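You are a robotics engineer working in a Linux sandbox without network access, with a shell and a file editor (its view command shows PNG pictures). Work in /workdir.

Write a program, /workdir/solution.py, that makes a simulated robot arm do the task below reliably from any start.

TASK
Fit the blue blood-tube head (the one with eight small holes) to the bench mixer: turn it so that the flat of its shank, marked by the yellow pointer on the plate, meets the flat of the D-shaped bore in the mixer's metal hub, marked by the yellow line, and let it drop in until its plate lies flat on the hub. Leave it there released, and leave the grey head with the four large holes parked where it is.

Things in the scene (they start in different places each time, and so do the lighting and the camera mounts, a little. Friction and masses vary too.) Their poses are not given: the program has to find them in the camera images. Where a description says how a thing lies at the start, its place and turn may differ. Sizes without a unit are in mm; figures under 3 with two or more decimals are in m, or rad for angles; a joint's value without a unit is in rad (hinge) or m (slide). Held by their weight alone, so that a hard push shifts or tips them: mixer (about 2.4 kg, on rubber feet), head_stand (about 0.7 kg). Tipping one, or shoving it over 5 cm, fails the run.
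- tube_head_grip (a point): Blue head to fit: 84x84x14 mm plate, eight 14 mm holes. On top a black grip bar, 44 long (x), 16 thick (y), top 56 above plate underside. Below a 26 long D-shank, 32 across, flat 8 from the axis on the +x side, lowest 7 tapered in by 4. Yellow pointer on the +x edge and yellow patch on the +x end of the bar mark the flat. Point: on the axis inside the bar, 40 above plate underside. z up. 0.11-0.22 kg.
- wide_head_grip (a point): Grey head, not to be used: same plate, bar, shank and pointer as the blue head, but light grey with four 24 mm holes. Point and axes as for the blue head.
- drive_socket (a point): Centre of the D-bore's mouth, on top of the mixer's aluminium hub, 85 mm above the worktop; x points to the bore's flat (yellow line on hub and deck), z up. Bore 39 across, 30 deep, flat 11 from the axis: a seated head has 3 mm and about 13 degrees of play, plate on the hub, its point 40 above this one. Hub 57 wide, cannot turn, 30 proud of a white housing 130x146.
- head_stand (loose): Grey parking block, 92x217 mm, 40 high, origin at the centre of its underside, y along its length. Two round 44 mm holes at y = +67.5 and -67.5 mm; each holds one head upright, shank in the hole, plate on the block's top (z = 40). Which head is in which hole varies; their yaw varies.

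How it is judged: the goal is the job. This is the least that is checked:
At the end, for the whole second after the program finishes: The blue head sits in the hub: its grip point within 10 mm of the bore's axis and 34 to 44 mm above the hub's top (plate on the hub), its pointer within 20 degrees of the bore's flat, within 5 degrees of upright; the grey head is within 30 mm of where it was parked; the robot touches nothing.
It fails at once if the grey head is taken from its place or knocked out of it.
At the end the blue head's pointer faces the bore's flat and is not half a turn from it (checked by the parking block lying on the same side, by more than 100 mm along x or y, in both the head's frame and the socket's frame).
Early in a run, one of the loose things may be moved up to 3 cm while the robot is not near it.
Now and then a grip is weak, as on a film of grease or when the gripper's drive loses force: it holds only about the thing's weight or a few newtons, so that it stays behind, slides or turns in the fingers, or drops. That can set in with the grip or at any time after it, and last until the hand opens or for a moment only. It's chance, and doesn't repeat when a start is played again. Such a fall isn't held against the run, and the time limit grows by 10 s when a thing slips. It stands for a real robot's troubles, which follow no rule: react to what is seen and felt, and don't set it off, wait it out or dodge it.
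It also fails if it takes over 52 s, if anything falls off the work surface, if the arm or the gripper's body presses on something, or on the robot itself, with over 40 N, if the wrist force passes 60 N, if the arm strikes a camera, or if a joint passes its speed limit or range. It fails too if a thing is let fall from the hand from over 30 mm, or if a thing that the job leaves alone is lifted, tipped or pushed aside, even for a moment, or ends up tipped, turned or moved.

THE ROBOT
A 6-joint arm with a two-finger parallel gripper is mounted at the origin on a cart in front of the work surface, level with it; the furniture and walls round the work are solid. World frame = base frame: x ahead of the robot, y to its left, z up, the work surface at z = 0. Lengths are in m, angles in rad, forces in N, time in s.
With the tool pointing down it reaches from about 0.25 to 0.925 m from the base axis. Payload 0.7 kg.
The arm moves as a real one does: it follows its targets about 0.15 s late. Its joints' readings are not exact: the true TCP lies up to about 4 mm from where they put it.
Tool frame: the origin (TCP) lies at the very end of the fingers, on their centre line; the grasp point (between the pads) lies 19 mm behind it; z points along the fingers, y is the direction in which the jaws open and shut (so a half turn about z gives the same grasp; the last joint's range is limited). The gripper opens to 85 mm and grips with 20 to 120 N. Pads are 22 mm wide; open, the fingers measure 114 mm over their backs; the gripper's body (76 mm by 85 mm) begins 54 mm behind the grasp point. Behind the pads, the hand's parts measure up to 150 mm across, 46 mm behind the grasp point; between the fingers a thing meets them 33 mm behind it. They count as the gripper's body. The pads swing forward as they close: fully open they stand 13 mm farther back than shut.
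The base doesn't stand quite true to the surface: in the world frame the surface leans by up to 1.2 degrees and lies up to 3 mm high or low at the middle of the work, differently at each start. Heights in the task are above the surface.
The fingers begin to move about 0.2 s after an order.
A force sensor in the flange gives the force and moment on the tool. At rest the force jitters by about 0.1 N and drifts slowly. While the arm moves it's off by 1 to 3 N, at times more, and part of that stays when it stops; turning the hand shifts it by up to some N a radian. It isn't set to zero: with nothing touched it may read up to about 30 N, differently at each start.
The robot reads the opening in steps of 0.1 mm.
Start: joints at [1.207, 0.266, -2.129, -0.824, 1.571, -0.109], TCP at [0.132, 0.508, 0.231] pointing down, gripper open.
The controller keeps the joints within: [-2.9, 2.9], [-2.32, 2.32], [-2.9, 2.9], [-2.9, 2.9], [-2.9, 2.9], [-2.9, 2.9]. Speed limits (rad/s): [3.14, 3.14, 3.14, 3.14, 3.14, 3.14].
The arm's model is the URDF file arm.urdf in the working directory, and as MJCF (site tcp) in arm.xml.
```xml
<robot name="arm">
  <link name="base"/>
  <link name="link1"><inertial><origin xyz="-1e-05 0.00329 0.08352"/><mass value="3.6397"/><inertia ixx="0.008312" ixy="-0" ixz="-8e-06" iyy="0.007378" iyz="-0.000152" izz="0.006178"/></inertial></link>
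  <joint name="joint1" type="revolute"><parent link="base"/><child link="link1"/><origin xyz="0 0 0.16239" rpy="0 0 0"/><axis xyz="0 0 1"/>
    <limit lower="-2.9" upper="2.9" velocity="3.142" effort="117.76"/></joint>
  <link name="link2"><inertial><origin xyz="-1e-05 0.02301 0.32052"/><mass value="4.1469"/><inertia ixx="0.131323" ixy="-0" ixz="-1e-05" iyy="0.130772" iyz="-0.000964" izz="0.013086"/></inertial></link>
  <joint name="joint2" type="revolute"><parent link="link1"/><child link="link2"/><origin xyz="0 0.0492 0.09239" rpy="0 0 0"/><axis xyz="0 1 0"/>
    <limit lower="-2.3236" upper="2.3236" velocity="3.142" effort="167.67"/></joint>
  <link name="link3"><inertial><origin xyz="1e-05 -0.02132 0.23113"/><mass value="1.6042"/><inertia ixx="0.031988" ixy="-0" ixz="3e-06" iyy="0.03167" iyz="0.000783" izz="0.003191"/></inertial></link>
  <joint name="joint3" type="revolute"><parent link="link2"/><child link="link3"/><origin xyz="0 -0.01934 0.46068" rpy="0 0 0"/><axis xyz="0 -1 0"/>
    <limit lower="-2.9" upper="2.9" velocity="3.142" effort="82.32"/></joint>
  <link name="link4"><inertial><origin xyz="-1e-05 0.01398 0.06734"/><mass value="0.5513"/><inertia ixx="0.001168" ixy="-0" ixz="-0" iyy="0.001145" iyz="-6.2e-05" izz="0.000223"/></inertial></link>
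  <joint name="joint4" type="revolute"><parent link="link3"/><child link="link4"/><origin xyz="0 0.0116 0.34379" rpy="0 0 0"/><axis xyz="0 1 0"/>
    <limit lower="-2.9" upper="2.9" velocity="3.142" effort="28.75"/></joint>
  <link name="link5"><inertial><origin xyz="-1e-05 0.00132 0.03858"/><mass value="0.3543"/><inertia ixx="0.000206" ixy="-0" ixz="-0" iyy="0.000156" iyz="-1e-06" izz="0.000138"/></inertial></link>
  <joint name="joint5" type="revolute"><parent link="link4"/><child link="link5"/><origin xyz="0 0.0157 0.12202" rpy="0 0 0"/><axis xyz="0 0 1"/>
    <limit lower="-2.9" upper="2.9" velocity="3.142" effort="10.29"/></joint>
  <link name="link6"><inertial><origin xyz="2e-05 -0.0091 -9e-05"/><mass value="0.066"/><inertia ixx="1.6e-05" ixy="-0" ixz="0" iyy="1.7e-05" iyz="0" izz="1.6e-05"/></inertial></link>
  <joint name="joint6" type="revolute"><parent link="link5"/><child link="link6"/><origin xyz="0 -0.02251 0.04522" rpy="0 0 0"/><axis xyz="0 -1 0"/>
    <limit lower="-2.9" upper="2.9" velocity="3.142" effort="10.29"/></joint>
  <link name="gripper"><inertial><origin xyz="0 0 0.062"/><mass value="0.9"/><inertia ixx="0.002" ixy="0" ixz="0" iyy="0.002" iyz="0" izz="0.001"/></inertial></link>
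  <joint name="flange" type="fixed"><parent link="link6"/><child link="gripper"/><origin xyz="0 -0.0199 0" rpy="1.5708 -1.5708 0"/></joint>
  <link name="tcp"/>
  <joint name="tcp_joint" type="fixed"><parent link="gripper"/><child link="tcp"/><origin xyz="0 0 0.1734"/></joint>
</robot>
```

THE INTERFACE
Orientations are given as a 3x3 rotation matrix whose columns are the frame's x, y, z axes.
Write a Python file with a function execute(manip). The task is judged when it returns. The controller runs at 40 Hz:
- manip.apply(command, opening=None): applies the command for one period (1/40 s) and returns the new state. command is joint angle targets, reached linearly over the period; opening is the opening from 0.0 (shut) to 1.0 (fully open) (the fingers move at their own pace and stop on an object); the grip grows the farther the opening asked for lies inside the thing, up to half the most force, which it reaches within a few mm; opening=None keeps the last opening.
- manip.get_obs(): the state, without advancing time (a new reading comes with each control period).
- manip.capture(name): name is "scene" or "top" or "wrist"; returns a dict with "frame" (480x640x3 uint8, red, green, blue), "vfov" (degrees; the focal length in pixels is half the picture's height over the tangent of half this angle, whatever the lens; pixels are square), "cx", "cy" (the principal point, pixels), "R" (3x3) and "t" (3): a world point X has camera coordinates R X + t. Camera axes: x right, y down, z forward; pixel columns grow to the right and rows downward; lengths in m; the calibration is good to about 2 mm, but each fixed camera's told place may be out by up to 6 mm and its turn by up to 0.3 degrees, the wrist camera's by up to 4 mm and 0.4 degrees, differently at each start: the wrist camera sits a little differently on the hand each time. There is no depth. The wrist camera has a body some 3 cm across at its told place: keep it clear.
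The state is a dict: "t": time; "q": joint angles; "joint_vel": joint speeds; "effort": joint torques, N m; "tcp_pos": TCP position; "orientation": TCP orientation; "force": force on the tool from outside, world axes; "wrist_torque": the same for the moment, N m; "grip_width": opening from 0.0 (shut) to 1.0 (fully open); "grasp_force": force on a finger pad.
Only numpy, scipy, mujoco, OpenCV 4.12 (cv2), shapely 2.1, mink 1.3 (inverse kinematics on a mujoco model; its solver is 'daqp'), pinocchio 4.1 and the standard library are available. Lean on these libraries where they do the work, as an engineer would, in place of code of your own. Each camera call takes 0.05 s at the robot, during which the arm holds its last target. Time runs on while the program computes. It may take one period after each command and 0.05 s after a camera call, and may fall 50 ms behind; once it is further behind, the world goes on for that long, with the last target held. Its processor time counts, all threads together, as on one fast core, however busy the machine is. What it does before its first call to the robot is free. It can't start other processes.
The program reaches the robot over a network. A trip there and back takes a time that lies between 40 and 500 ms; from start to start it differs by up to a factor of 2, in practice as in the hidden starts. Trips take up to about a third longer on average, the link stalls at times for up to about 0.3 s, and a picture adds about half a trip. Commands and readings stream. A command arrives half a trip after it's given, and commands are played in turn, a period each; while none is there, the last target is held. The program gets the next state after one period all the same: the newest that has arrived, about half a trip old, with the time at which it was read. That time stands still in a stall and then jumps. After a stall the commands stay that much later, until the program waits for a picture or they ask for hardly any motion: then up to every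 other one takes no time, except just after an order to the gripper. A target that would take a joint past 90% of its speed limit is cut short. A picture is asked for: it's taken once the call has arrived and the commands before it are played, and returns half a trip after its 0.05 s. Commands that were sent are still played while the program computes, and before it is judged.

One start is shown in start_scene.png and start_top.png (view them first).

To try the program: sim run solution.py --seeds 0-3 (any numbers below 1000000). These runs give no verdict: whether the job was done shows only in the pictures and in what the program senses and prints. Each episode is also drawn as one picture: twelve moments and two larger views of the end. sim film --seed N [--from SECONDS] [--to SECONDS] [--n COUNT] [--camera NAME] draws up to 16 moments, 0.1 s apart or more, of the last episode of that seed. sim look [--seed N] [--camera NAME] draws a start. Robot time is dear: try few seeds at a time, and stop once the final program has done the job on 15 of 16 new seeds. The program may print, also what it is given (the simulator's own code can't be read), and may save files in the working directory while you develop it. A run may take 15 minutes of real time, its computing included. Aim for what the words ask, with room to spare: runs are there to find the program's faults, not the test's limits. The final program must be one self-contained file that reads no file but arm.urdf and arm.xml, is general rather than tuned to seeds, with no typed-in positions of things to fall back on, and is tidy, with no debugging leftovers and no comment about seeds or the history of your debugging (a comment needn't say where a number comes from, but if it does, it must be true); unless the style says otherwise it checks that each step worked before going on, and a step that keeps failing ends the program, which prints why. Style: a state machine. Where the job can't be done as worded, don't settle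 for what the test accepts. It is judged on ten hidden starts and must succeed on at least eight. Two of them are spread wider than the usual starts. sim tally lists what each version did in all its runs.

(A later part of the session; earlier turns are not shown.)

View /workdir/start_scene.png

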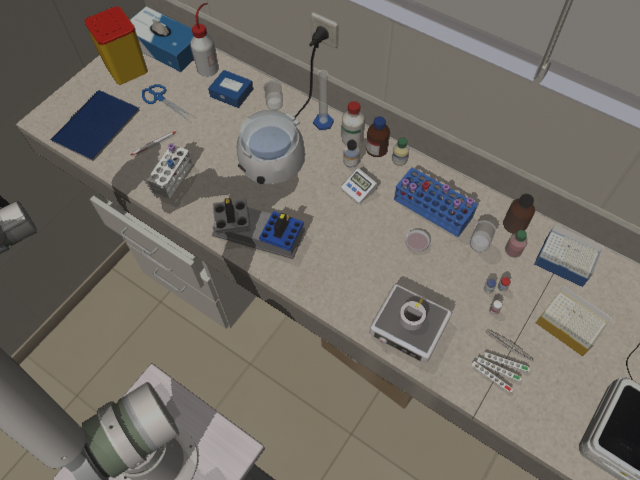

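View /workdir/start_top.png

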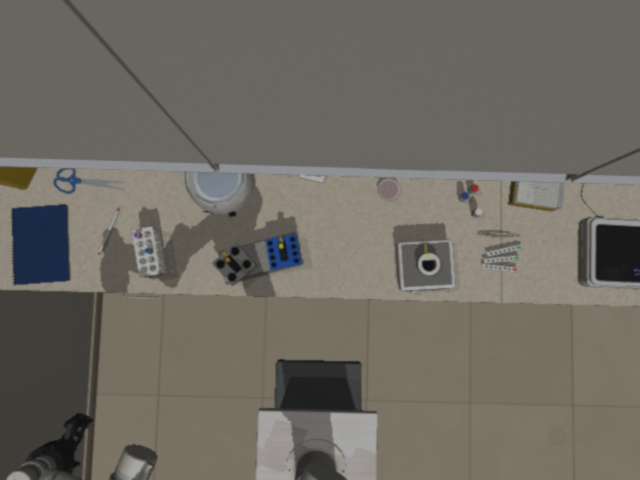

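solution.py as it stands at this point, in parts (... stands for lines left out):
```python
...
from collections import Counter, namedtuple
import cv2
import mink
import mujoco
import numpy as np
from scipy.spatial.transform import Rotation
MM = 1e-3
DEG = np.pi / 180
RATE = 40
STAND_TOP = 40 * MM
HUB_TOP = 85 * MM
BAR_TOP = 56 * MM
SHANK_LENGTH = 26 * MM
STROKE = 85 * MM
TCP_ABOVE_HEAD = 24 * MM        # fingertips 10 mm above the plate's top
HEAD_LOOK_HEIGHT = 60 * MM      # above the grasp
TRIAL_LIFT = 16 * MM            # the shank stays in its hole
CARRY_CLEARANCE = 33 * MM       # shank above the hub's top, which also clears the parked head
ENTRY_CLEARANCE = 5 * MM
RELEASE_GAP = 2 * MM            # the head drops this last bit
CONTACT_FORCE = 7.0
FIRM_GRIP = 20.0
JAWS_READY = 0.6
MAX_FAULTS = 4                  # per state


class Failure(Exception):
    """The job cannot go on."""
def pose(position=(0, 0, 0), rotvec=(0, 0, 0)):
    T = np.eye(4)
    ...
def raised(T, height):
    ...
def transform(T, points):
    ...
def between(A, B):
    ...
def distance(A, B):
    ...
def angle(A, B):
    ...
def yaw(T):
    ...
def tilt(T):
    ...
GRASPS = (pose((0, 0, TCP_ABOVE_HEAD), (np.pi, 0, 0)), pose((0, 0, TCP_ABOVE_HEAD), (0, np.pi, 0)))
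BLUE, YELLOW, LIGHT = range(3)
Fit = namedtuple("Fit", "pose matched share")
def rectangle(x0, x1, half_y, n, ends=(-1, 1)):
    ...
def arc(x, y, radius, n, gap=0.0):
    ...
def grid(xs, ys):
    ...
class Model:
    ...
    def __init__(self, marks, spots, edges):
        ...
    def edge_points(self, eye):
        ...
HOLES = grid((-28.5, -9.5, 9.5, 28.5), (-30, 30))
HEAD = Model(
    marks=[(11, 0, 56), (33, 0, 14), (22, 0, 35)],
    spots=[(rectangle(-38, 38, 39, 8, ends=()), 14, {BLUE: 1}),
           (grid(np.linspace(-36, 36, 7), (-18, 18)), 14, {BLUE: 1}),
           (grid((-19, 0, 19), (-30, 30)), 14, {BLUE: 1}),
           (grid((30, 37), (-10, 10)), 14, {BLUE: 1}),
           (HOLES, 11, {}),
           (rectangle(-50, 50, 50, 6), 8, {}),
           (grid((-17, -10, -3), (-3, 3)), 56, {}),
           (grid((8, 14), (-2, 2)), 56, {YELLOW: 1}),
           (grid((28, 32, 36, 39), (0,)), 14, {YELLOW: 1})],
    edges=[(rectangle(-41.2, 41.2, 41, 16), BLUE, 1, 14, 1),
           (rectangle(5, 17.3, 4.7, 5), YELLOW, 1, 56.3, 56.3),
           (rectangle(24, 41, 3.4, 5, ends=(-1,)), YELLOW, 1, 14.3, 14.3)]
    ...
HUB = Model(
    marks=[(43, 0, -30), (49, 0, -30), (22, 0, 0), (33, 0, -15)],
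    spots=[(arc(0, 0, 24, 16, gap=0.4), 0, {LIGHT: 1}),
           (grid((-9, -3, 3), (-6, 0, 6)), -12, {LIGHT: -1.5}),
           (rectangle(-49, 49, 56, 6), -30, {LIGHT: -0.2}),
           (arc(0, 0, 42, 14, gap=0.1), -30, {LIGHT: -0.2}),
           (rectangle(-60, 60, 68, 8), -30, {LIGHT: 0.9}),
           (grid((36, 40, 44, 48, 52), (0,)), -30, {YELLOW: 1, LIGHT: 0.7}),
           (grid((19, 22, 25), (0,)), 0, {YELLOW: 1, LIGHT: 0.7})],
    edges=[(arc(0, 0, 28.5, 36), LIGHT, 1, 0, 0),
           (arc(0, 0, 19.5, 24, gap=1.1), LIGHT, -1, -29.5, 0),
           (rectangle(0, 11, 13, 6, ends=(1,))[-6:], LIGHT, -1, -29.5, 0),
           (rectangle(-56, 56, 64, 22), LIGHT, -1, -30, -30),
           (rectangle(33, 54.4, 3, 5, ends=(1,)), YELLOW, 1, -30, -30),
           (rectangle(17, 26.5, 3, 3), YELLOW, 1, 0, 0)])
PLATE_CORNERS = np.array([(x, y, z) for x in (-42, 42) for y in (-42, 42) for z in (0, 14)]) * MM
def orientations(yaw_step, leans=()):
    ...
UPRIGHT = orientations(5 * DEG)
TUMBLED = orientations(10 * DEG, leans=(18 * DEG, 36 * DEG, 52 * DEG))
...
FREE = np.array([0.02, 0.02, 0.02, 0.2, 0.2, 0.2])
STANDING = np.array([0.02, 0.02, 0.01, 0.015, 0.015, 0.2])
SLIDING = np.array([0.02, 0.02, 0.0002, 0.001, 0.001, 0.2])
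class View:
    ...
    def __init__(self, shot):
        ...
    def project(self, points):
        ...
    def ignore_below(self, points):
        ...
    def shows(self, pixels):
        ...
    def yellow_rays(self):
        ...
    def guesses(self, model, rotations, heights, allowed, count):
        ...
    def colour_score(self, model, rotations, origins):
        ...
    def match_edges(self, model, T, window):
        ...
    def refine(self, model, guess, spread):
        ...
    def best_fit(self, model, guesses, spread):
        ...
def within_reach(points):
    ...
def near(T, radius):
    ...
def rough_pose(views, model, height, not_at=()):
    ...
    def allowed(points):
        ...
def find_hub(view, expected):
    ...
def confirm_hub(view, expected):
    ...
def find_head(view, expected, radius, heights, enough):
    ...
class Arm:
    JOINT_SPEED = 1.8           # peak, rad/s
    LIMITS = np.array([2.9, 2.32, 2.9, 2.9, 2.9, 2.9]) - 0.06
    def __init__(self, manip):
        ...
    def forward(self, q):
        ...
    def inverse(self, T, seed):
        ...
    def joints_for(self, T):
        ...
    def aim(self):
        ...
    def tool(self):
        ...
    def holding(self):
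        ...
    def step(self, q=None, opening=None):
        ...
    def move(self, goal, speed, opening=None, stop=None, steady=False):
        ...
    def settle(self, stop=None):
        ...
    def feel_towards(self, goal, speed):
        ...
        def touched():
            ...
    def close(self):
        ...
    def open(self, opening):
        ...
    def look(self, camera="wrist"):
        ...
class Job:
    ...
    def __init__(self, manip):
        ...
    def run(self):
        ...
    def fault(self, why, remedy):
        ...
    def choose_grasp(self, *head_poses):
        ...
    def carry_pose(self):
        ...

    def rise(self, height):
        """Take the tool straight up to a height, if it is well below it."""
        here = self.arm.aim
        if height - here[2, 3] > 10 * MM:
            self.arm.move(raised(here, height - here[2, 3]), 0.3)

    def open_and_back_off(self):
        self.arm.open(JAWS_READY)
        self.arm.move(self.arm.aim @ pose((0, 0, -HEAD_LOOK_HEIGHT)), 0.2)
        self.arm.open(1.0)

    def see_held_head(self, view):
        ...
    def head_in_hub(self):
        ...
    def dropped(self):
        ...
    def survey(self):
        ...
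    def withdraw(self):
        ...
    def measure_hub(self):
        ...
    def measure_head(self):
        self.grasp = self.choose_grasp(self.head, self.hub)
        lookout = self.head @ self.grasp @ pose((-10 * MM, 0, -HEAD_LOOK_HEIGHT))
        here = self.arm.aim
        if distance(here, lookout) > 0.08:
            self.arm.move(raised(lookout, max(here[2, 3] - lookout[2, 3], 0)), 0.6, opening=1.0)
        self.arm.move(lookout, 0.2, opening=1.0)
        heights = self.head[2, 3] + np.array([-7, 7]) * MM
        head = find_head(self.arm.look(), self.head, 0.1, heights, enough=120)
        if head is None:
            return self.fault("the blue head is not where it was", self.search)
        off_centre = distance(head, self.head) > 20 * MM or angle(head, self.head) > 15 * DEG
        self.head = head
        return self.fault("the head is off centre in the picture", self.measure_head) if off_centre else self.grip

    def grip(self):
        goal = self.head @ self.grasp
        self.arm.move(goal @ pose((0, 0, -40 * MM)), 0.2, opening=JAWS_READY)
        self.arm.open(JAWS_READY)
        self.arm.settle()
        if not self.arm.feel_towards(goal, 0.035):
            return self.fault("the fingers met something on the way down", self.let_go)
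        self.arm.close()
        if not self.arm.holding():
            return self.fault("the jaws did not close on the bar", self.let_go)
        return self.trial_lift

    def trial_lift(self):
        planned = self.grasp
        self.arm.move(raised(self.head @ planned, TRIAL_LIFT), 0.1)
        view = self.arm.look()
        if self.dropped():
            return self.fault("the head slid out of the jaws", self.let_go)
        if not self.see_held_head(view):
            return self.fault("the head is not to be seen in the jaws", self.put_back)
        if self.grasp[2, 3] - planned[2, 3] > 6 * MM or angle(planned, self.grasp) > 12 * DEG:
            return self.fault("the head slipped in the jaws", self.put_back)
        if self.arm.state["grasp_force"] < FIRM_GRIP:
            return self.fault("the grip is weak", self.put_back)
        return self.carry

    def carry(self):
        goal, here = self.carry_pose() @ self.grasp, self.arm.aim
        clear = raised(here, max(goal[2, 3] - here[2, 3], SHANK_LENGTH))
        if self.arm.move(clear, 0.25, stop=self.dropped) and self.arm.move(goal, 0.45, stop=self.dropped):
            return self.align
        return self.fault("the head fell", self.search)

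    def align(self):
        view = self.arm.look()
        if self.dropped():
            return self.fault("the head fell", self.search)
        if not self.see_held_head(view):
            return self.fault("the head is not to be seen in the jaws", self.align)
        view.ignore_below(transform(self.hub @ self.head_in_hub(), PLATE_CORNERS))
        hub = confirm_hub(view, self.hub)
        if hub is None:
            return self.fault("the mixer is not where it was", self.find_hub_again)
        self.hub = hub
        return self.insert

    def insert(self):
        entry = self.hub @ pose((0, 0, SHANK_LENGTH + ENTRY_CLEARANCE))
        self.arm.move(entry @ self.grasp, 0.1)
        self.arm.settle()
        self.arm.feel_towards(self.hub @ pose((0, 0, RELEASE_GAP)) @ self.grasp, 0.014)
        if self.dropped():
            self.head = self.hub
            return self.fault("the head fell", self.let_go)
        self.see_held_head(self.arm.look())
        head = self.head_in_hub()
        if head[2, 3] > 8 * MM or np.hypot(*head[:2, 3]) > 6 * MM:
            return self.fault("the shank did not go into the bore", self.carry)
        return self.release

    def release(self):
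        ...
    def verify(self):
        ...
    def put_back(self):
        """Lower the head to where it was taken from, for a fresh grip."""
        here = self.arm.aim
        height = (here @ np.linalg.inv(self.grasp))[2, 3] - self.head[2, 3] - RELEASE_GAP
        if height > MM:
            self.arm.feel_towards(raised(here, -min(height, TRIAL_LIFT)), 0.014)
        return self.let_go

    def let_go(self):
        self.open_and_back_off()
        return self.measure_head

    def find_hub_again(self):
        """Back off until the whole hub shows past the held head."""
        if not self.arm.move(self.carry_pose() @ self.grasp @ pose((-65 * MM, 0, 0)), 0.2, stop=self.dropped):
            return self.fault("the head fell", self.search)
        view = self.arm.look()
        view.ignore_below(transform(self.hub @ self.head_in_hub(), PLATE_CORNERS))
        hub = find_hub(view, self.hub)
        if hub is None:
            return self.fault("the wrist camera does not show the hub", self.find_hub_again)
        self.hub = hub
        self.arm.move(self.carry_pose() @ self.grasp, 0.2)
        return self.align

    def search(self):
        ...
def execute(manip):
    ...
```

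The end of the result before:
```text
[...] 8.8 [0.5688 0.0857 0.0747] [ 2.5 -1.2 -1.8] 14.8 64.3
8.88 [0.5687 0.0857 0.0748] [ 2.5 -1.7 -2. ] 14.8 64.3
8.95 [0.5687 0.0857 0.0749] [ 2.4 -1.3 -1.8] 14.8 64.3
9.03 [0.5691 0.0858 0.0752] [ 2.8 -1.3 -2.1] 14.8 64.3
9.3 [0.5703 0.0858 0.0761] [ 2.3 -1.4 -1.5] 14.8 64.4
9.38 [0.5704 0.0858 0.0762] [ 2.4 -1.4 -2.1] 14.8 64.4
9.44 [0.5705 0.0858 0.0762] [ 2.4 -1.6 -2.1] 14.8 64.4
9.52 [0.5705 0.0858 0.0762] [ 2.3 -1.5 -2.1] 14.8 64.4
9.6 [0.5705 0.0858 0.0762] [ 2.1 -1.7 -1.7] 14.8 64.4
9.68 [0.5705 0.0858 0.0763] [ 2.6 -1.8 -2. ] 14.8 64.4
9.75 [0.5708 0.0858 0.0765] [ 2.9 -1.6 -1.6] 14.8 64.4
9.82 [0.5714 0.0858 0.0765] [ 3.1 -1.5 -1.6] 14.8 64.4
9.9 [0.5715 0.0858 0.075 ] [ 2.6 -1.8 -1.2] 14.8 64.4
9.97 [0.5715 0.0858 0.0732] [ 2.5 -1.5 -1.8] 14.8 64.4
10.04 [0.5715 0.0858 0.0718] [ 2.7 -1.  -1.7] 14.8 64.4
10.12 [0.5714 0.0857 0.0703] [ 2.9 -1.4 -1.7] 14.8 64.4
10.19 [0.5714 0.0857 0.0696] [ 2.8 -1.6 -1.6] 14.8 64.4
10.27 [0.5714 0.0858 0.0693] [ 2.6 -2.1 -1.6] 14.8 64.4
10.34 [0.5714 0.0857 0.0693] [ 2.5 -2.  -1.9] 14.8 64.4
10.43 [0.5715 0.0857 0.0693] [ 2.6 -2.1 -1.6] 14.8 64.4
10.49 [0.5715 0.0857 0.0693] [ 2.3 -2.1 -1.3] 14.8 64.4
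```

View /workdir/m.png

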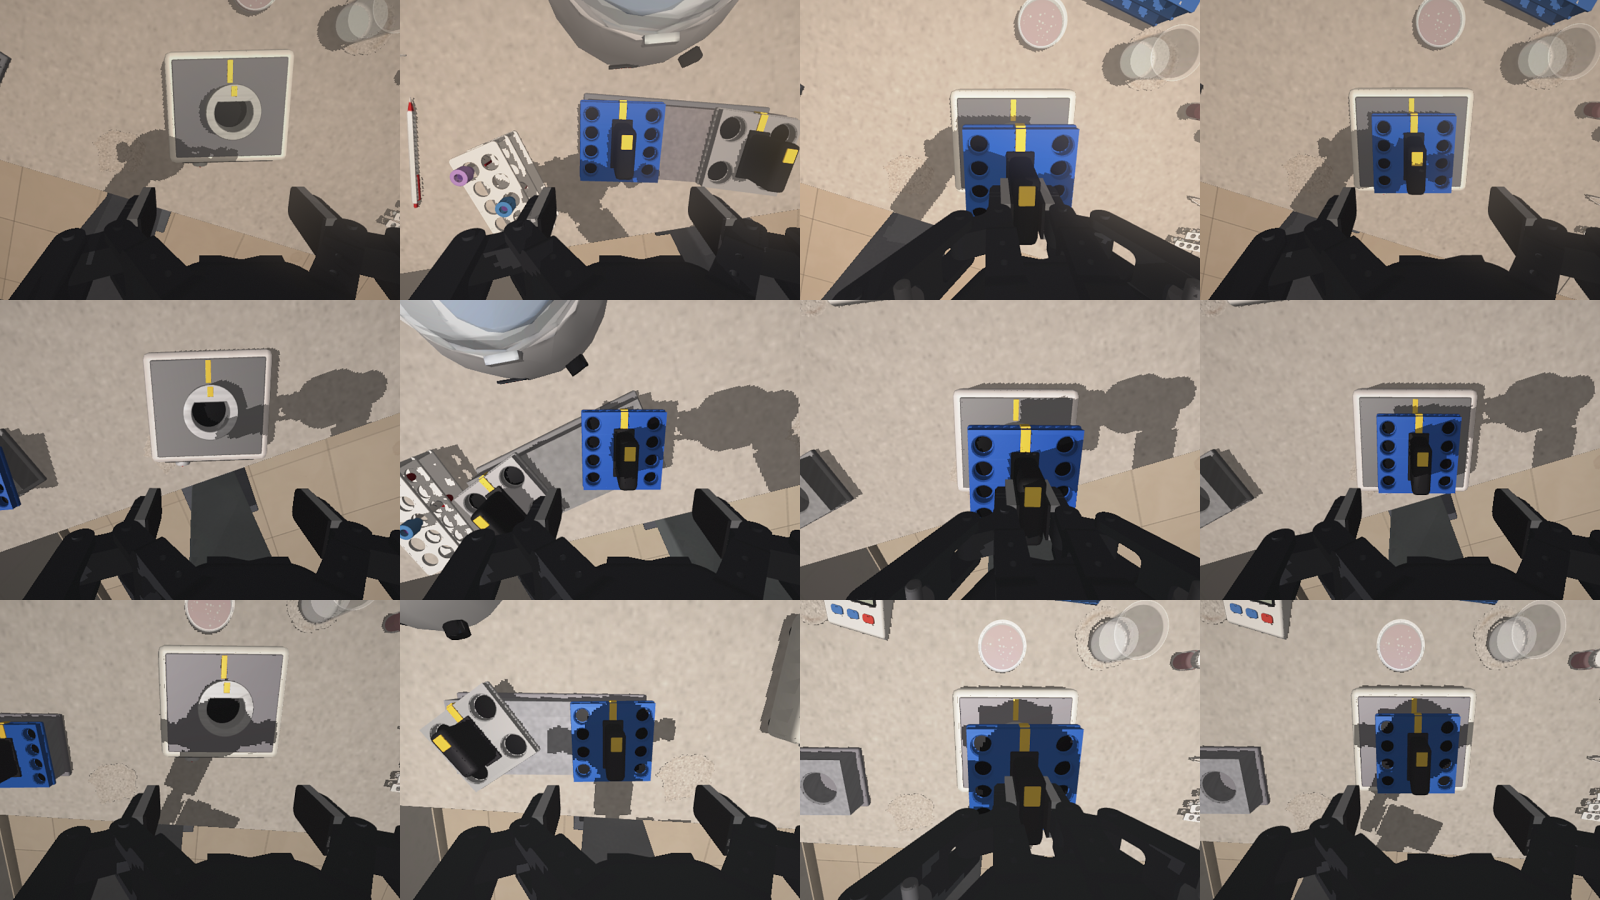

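```bash
cd /workdir; cat > dev/inject.py <<'E'

_ap=Rec.apply;_carry=Job.carry;INJ={'n':None}
def carry(self):
    if INJ['n'] is None: INJ['n']=0;INJ['y0']=self.head[1,3];INJ['y1']=self.hub[1,3]
    return _carry(self)
carry.__name__='carry';Job.carry=carry
def ap(s,q,o=None):
    if INJ['n'] is not None and INJ['n']<8:
        y=s.log[-1][0]['tcp_pos'][1]
        if INJ['n']>0 or (y-INJ['y0'])/(INJ['y1']-INJ['y0'])>FRAC:
            INJ['n']+=1;o=0.26 if INJ['n']<8 else 0.0
    return _ap(s,q,o)
Rec.apply=ap
_ex=execute
def execute(m):
    INJ['n']=None;_ex(m)
E
(cat solution.py dev/wrap.py; echo FRAC=0.02; cat dev/inject.py) > dev/rec.py; sim run dev/rec.py --seeds 4-5
```

```text
seed 4: ran (18.0 s, 0.5 s of it while the program computed)
  peaks (forces smoothed over 0.04 s; joint_speed as a share of its limit): {'wrist_N': 4.14, 'joint_speed': 0.65}
  printed:
      0.0 s  survey
      0.3 s  measure_hub
      2.7 s  measure_head
      5.5 s  grip
      8.4 s  trial_lift
      9.5 s  carry
             carry: the head fell
     11.1 s  search
    Stopped the blue head is lost, or lies with its bar out of sight
    (2, 'hub', 175, 0.97) [ 559.6 -170.    83.3   -0.2    0.5  -18.3] 2.7
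    (3, 'head', 178, 0.99) [572.  331.4  36.2   0.    1.1  -5.4] 5.5
    (4, 'head', 119, 0.66) [571.  329.8  51.5   0.1   1.   -5.3] 9.5
    (5, 'head', 35, 0.2) [557.1 190.4  38.9  -0.4   1.1 -16.2] 12.8
    (6, 'head', 35, 0.2) [559.6 192.4  42.6  -0.7   1.3 -16.8] 14.0
    (7, 'head', 27, 0.15) [ 581.7 -187.1  -23.    -2.2    4.5  -19.7] 16.5
    data/r_16368.pkl
seed 5: ran (16.98 s, 0.73 s of it while the program computed)
  peaks (forces smoothed over 0.04 s; joint_speed as a share of its limit): {'wrist_N': 4.57, 'joint_speed': 0.64}
  printed:
      0.0 s  survey
      0.4 s  measure_hub
      3.0 s  measure_head
      5.0 s  grip
      7.9 s  trial_lift
      9.0 s  carry
             carry: the head fell
     10.4 s  search
    Stopped the blue head is lost, or lies with its bar out of sight
    (2, 'hub', 175, 0.97) [ 603.2 -211.3   76.1    1.    -0.1   -9.3] 3.0
    (3, 'head', 177, 0.99) [570.  -28.3  34.6   1.3   0.6 -42.1] 5.0
    (4, 'head', 121, 0.68) [567.3 -28.9  49.8   1.3   0.4 -42.8] 9.0
    (5, 'head', 38, 0.21) [619.9  96.8  44.    3.2   0.7   1.6] 12.1
    (6, 'head', 36, 0.2) [621.1  96.5  43.1   0.6   0.5   5. ] 13.7
    (7, 'head', 16, 0.17) [ 758.5  -62.2   37.8  -26.5  -62.  -111.5] 15.4
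    data/r_14458.pkl
seed 4 drawn, picture: /workdir/pics/film_7_4.png
seed 5 drawn, picture: /workdir/pics/film_7_5.png
2 run
```

```bash
cd /workdir; python3 -c "
import pickle,numpy as np,cv2
rows=[]
for n in ('16368','14458'):
  log,p,f=pickle.load(open(f'data/r_{n}.pkl','rb'))
  rows.append(np.hstack([p[i][1]['frame'][...,::-1] for i in (5,7)]))
cv2.imwrite('m.png',np.vstack(rows))"; sim film --seed 4 --from 10.3 --to 11.8 --n 16
```

View /workdir/m.png

```text
picture: /workdir/pics/part_0_4.png
```

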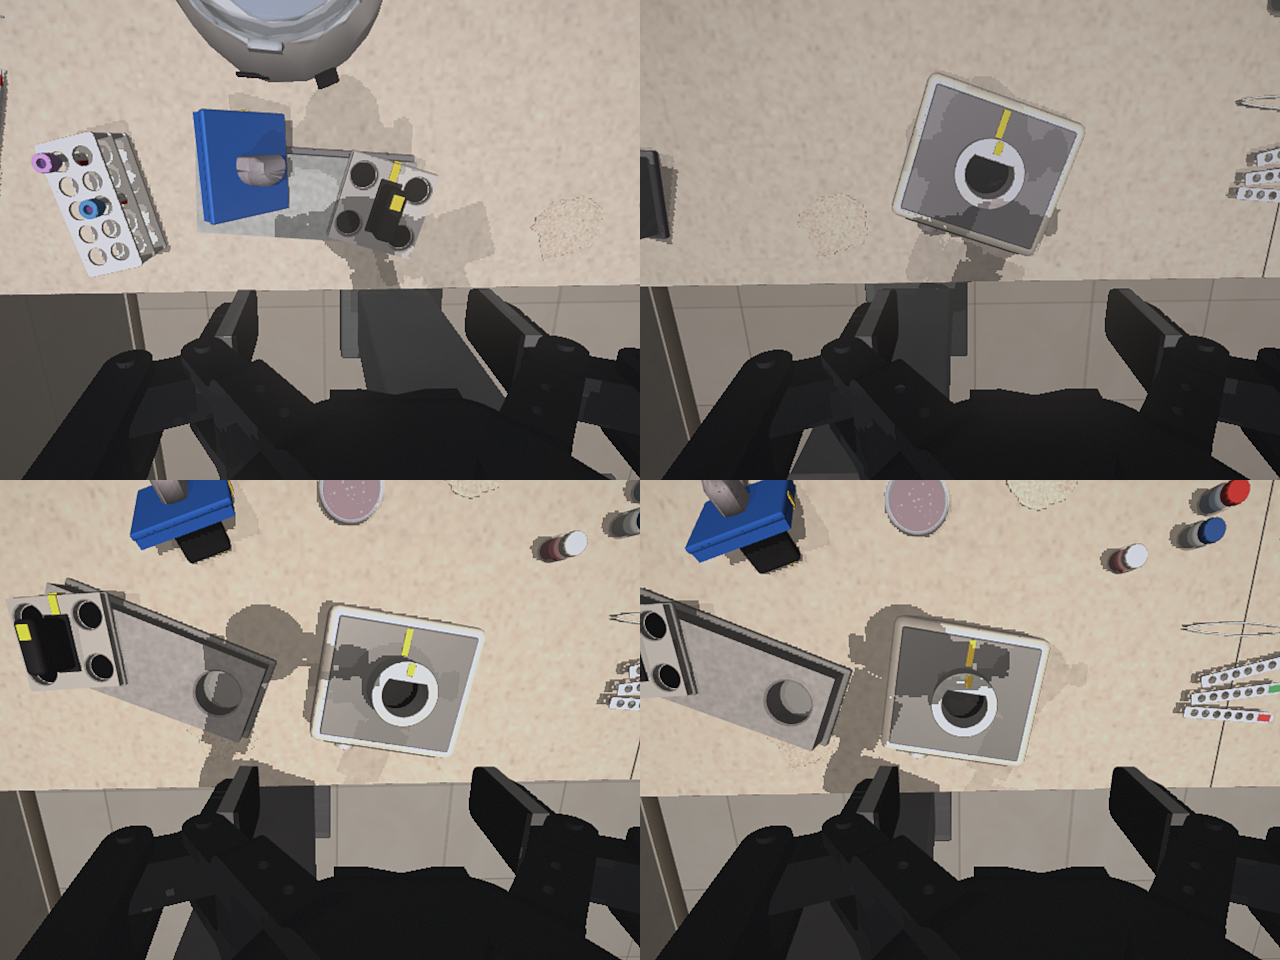

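```bash
cd /workdir; sim film --seed 4 --from 10.3 --to 11.8 --n 16 --camera wrist;sim film --seed 5 --from 9.7 --to 11.2 --n 16 --camera wrist; ls pics
```

```text
picture: /workdir/pics/part_1_4.png
picture: /workdir/pics/part_2_5.png
film_1_0.png
film_2_0.png
film_5_1.png
film_5_2.png
film_5_3.png
film_7_4.png
film_7_5.png
look_1.png
look_2.png
look_3.png
look_4.png
look_5.png
look_6.png
look_7.png
look_8.png
part_0_4.png
part_1_4.png
part_2_5.png
```

View /workdir/pics/part_1_4.png

View /workdir/pics/part_2_5.png

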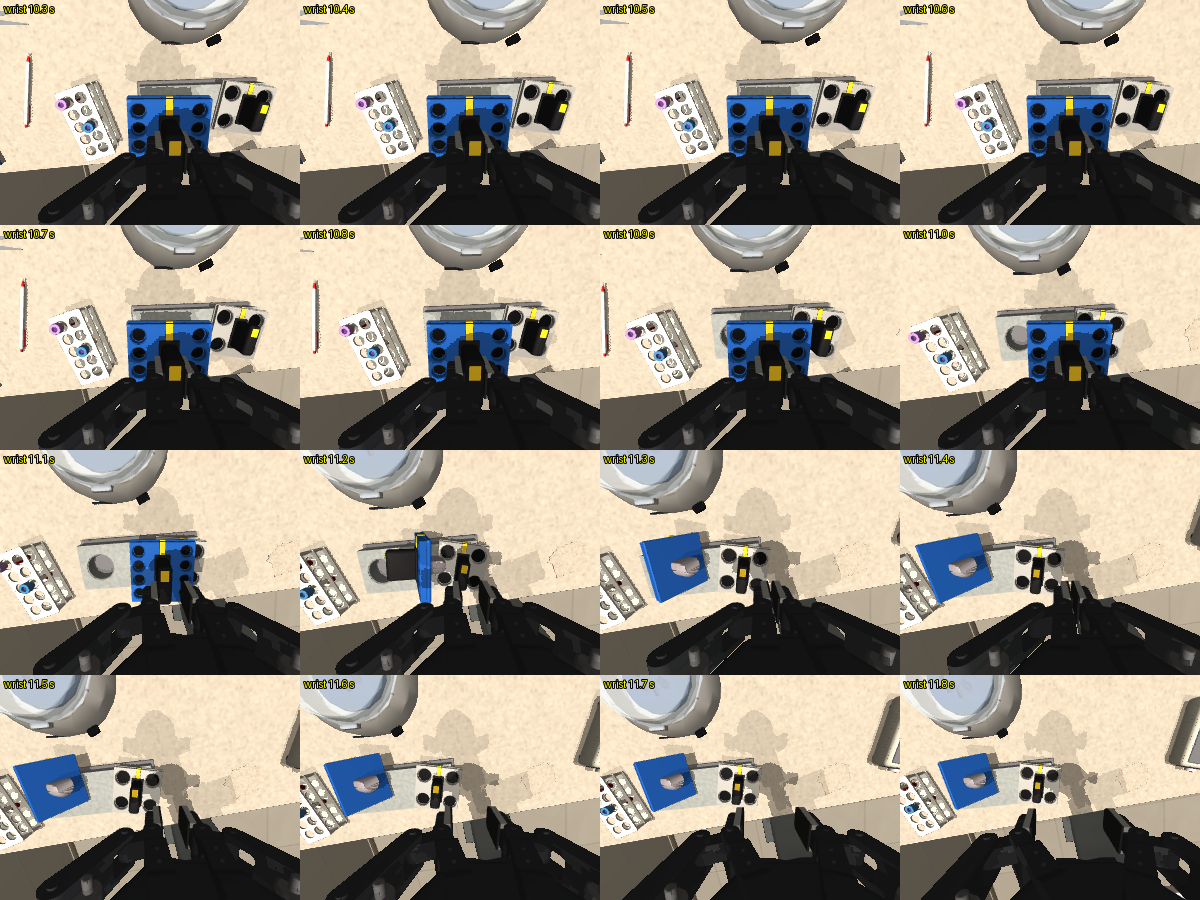

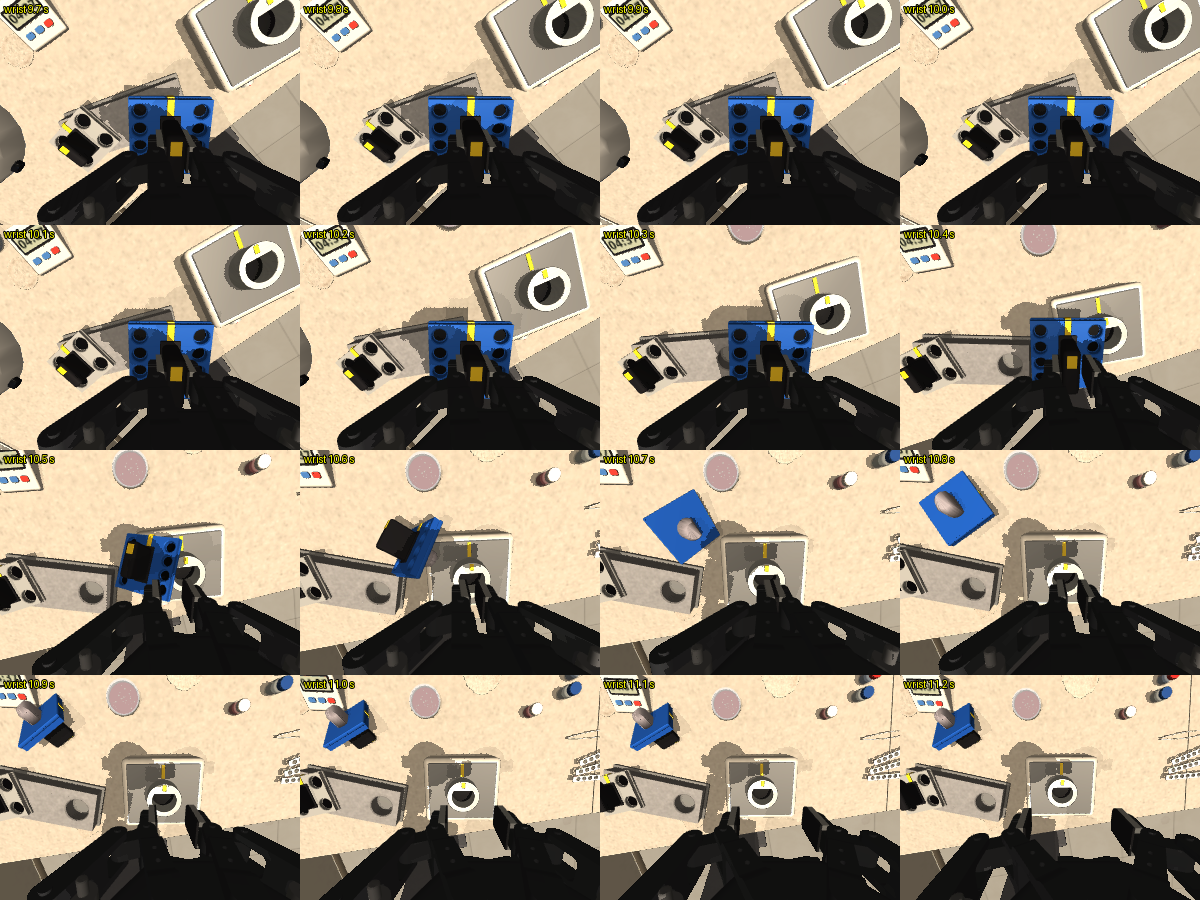

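```bash
cd /workdir; python3 - <<'E'
s=open('solution.py').read()
def rep(a,b):
    global s
    assert s.count(a)==1,a
    s=s.replace(a,b)
a=s.index("    def trial_lift(self):"); b=s.index("    def align(self):")
s=s[:a]+'''    def lift(self):
        """Lift in two stages, checking the grip while the head can still go straight back."""
        planned = self.grasp
        start = self.head @ planned
        full_lift = max((self.carry_pose() @ planned)[2, 3] - start[2, 3], 2 * SHANK_LENGTH)
        for height in (TRIAL_LIFT, full_lift):
            self.arm.move(raised(start, height), 0.2, stop=self.dropped)
            view = self.arm.look()
            if self.dropped():
                return self.fault("the head slid out of the jaws", self.let_go)
            if not self.see_held_head(view):
                return self.fault("the head is not to be seen in the jaws", self.put_back)
            if self.grasp[2, 3] - planned[2, 3] > 8 * MM or angle(planned, self.grasp) > 12 * DEG:
                return self.fault("the head slipped in the jaws", self.put_back)
            if self.arm.state["grasp_force"] < FIRM_GRIP:
                return self.fault("the grip is weak", self.put_back)
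        return self.carry

    def carry(self):
        if not self.arm.move(self.carry_pose() @ self.grasp, 0.5, stop=self.dropped):
            return self.fault("the head fell", self.search)
        return self.align

'''+s[b:]
rep("return self.trial_lift","return self.lift")
rep('''        entry = self.hub @ pose((0, 0, SHANK_LENGTH + ENTRY_CLEARANCE))
        self.arm.move(entry @ self.grasp, 0.1)
        self.arm.settle()
        self.arm.feel_towards(self.hub @ pose((0, 0, RELEASE_GAP)) @ self.grasp, 0.014)
''','''        self.lower_onto(self.hub)
''')
rep('''"the shank did not go into the bore", self.carry)''','''"the shank did not go into the bore", self.back_out)''')
a=s.index("        here = self.arm.aim\n        height = (here"); b=s.index("        return self.let_go\n\n    def let_go")
s=s[:a]+"        self.lower_onto(self.head)\n"+s[b:]
rep('''    def find_hub_again(self):''','''    def back_out(self):
        self.rise((self.carry_pose() @ self.grasp)[2, 3])
        return self.carry

    def find_hub_again(self):''')
rep('''    def open_and_back_off(self):''','''    def lower_onto(self, seat):
        """Bring the held head down to just above a resting pose, by feel over the shank's length."""
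        entry = raised(seat, SHANK_LENGTH + ENTRY_CLEARANCE) @ self.grasp
        if self.arm.aim[2, 3] > entry[2, 3]:
            self.arm.move(entry, 0.12)
            self.arm.settle()
        self.arm.feel_towards(raised(seat, RELEASE_GAP) @ self.grasp, 0.014)

    def open_and_back_off(self):''')
rep("FIRM_GRIP = 20.0","FIRM_GRIP = 40.0")
open('solution.py','w').write(s)
E
(cat solution.py dev/wrap.py; echo FRAC=0.05; cat dev/inject.py) > dev/rec.py; sim run dev/rec.py --seeds 0
cat > dev/inject2.py <<'E'

_mh=Job.measure_hub;_al=Job.align;N={}
def measure_hub(self):
    r=_mh(self);self.hub=pose((.018,-.022,0))@self.hub;return r
def align(self):
    r=_al(self)
    if r==self.insert and not hasattr(self,'jam'): self.jam=1;self.hub=pose((0,.012,0))@self.hub
    return r
Job.measure_hub=measure_hub;Job.align=align
E
cat solution.py dev/wrap.py dev/inject2.py > dev/rec2.py; sim run dev/rec2.py --seeds 6
```

```text
seed 0: ran (33.51 s, 0.05 s of it while the program computed)
  peaks (forces smoothed over 0.04 s; joint_speed as a share of its limit): {'wrist_N': 5.97, 'joint_speed': 0.61}
  printed:
      0.0 s  survey
      0.4 s  measure_hub
      3.1 s  measure_head
      5.4 s  grip
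      8.6 s  lift
     11.1 s  carry
             carry: the head fell
     12.0 s  search
     13.9 s  measure_head
     16.4 s  grip
     19.4 s  lift
     21.9 s  carry
     22.8 s  align
             align: the mixer is not where it was
     23.5 s  find_hub_again
     25.6 s  align
     26.3 s  insert
     30.0 s  release
     31.8 s  verify
    Done: the head is seated, 0.4 mm off the axis, 1.4 mm above the hub, turned -0.1 deg, leaning 0.4 deg.
    (2, 'hub', 173, 0.96) [ 648.5 -234.7   82.9    1.1   -0.2  -21.3] 3.1
    (3, 'head', 174, 0.97) [624.4 115.8  42.9   1.4   0.5 -11.6] 5.4
    (4, 'head', 133, 0.74) [622.8 113.9  57.9   1.5   0.4 -11.6] 9.8
    (5, 'head', 131, 0.73) [623.  113.8 140.9   1.5   0.4 -11.6] 11.1
    (6, 'head', 120, 0.67) [622.6 -68.4  27.9 -39.8  -3.7  10.4] 13.9
    (7, 'head', 176, 0.98) [622.2 -68.8  28.8 -39.3  -2.6  10. ] 16.4
    (8, 'head', 134, 0.75) [622.8 -70.1  45.3 -38.3  -2.7  10. ] 20.4
    (9, 'head', 134, 0.75) [622.  -70.3 147.4 -38.3  -2.6  10.1] 21.9
    (10, 'head', 131, 0.73) [ 648.3 -235.5  142.3    1.1   -0.2  -21.3] 23.5
    (10, 'hub', 6, 0.15) [ 642.1 -232.9   82.9    1.1   -0.1  -15.7] 23.5
    (11, 'hub', 156, 0.99) [ 651.9 -251.3   82.2    1.1    0.1  -21.4] 24.9
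    (12, 'head', 133, 0.74) [ 651.6 -252.3  141.4    1.2    0.   -21.4] 26.3
    (12, 'hub', 44, 0.98) [ 651.2 -252.5   82.2    1.1    0.1  -21.3] 26.3
    (13, 'head', 136, 0.76) [ 651.2 -252.9   84.4    1.     0.2  -21.3] 30.0
    (14, 'head', 173, 0.97) [ 651.4 -252.9   83.7    1.3    0.4  -21.4] 32.2
    data/r_17015.pkl
seed 0 drawn, picture: /workdir/pics/film_8_0.png
1 run
seed 6: ran (30.35 s)
  peaks (forces smoothed over 0.04 s; joint_speed as a share of its limit): {'wrist_N': 11.63, 'joint_speed': 0.59}
  printed:
      0.0 s  survey
      0.3 s  measure_hub
      3.2 s  measure_head
      5.3 s  grip
      8.3 s  lift
     10.5 s  carry
     11.8 s  align
             align: the mixer is not where it was
     12.4 s  find_hub_again
     14.3 s  align
     14.8 s  insert
             insert: the shank did not go into the bore
     20.6 s  back_out
     21.0 s  carry
     21.2 s  align
             align: the mixer is not where it was
     21.5 s  find_hub_again
     23.3 s  align
     23.9 s  insert
     27.3 s  release
     28.8 s  verify
    Done: the head is seated, 0.6 mm off the axis, 0.6 mm above the hub, turned 0.0 deg, leaning 0.5 deg.
    (2, 'hub', 177, 0.98) [ 666.9 -214.5   85.6    0.4    0.7   -5. ] 3.2
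    (3, 'head', 173, 0.97) [550.2  69.9  44.1   0.8   1.3  36.9] 5.3
    (4, 'head', 130, 0.73) [550.7  67.8  59.    1.1   1.3  36.8] 9.2
    (5, 'head', 131, 0.73) [551.2  67.7 143.8   1.    1.3  36.7] 10.5
    (6, 'head', 130, 0.73) [ 685.9 -236.2  145.3    0.4    0.7   -4.9] 12.4
    (6, 'hub', 20, 0.43) [ 688.7 -236.8   85.6    0.4    0.7   -5. ] 12.4
    (7, 'hub', 145, 0.94) [ 690.2 -216.1   84.9    0.3    0.6   -4.9] 13.6
    (8, 'head', 130, 0.73) [ 690.2 -217.7  144.     0.3    0.6   -5. ] 14.8
    (8, 'hub', 40, 0.89) [ 690.6 -217.7   85.     0.3    0.6   -4.9] 14.8
    (9, 'head', 132, 0.74) [ 692.6 -206.   111.6    0.2    0.5   -4.8] 20.6
    (10, 'head', 131, 0.73) [ 691.1 -205.5  142.6    0.2    0.5   -4.9] 21.5
    (10, 'hub', 26, 0.58) [ 691.5 -209.6   85.     0.3    0.6   -4.8] 21.5
    (11, 'hub', 152, 0.99) [ 690.7 -216.5   84.8    0.4    0.7   -5. ] 22.7
    (12, 'head', 130, 0.73) [ 691.  -217.5  144.6    0.4    0.7   -5. ] 23.9
    (12, 'hub', 44, 0.98) [ 690.6 -217.7   84.8    0.4    0.7   -4.9] 23.9
    (13, 'head', 133, 0.74) [ 690.7 -217.5   86.8    0.4    0.8   -4.9] 27.3
    (14, 'head', 172, 0.96) [ 690.8 -217.2   85.5    0.5    1.2   -4.9] 29.0
    data/r_20354.pkl
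seed 6 drawn, picture: /workdir/pics/film_9_6.png
1 run
```

View /workdir/pics/film_8_0.png

```bash
cd /workdir; cat > dev/rough.py <<'E'
import sys,pickle,glob; sys.path.insert(0,'.')
from solution import *
for n in glob.glob('data/r_*.pkl'):
    log,p,f=pickle.load(open(n,'rb'))
    hub=[x for x in f if x[1]=='hub'][0][4];head=[x for x in f if x[1]=='head'][0][4]
    o=[]
    for i in (0,1):
        v=View(p[i][1])
        for M,h,T in((HEAD,.04,head),(HUB,.085,hub)):
            g=v.guesses(M,UPRIGHT,[h],within_reach,50)
            t=[s for s,G in g if distance(G,T)<.05];fl=[s for s,G in g if distance(G,T)>=.05 and (M is HEAD or distance(G,head)>.06)]
            o.append('%.2f/%.2f'%(max(t+[0]),max(fl+[0])))
    print(n,o)
E
python3 dev/rough.py
```

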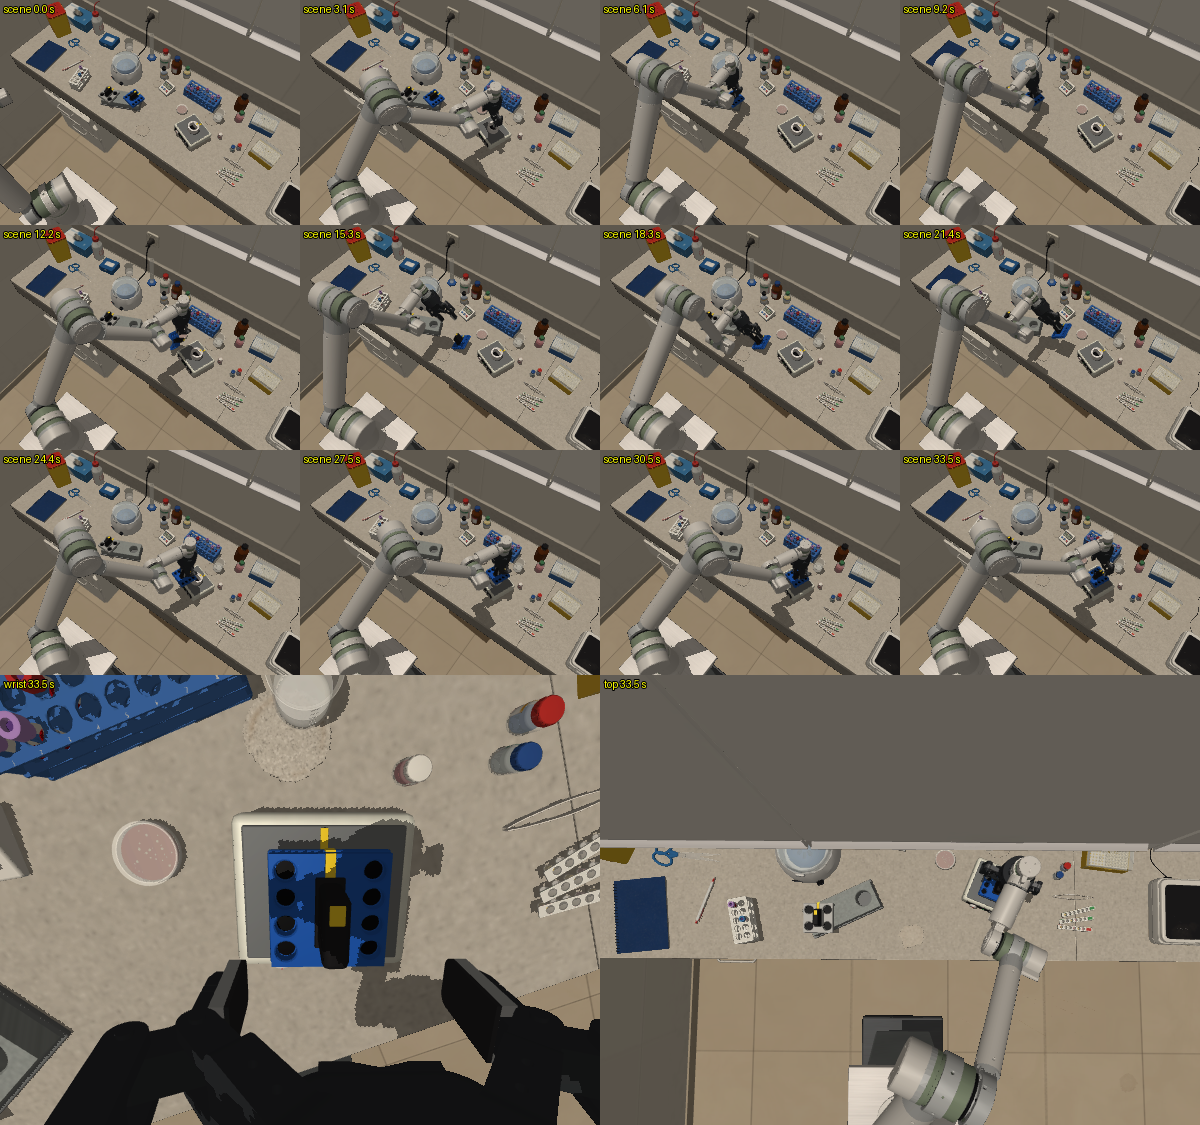

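```text
data/r_12927.pkl ['0.84/0.00', '0.64/0.48', '0.73/0.06', '0.66/0.37']
data/r_14458.pkl ['0.73/0.02', '0.56/0.41', '0.78/0.07', '0.75/0.43']
data/r_11807.pkl ['0.83/0.01', '0.79/0.47', '0.67/0.08', '0.82/0.30']
data/r_16368.pkl ['0.85/0.01', '0.62/0.41', '0.73/0.07', '0.80/0.32']
data/r_17015.pkl ['0.88/0.00', '0.73/0.43', '0.74/0.08', '0.80/0.30']
data/r_20354.pkl ['0.76/0.00', '0.52/0.40', '0.89/0.05', '0.70/0.40']
data/r_23960.pkl ['0.86/0.01', '0.71/0.40', '0.70/0.06', '0.80/0.41']
```

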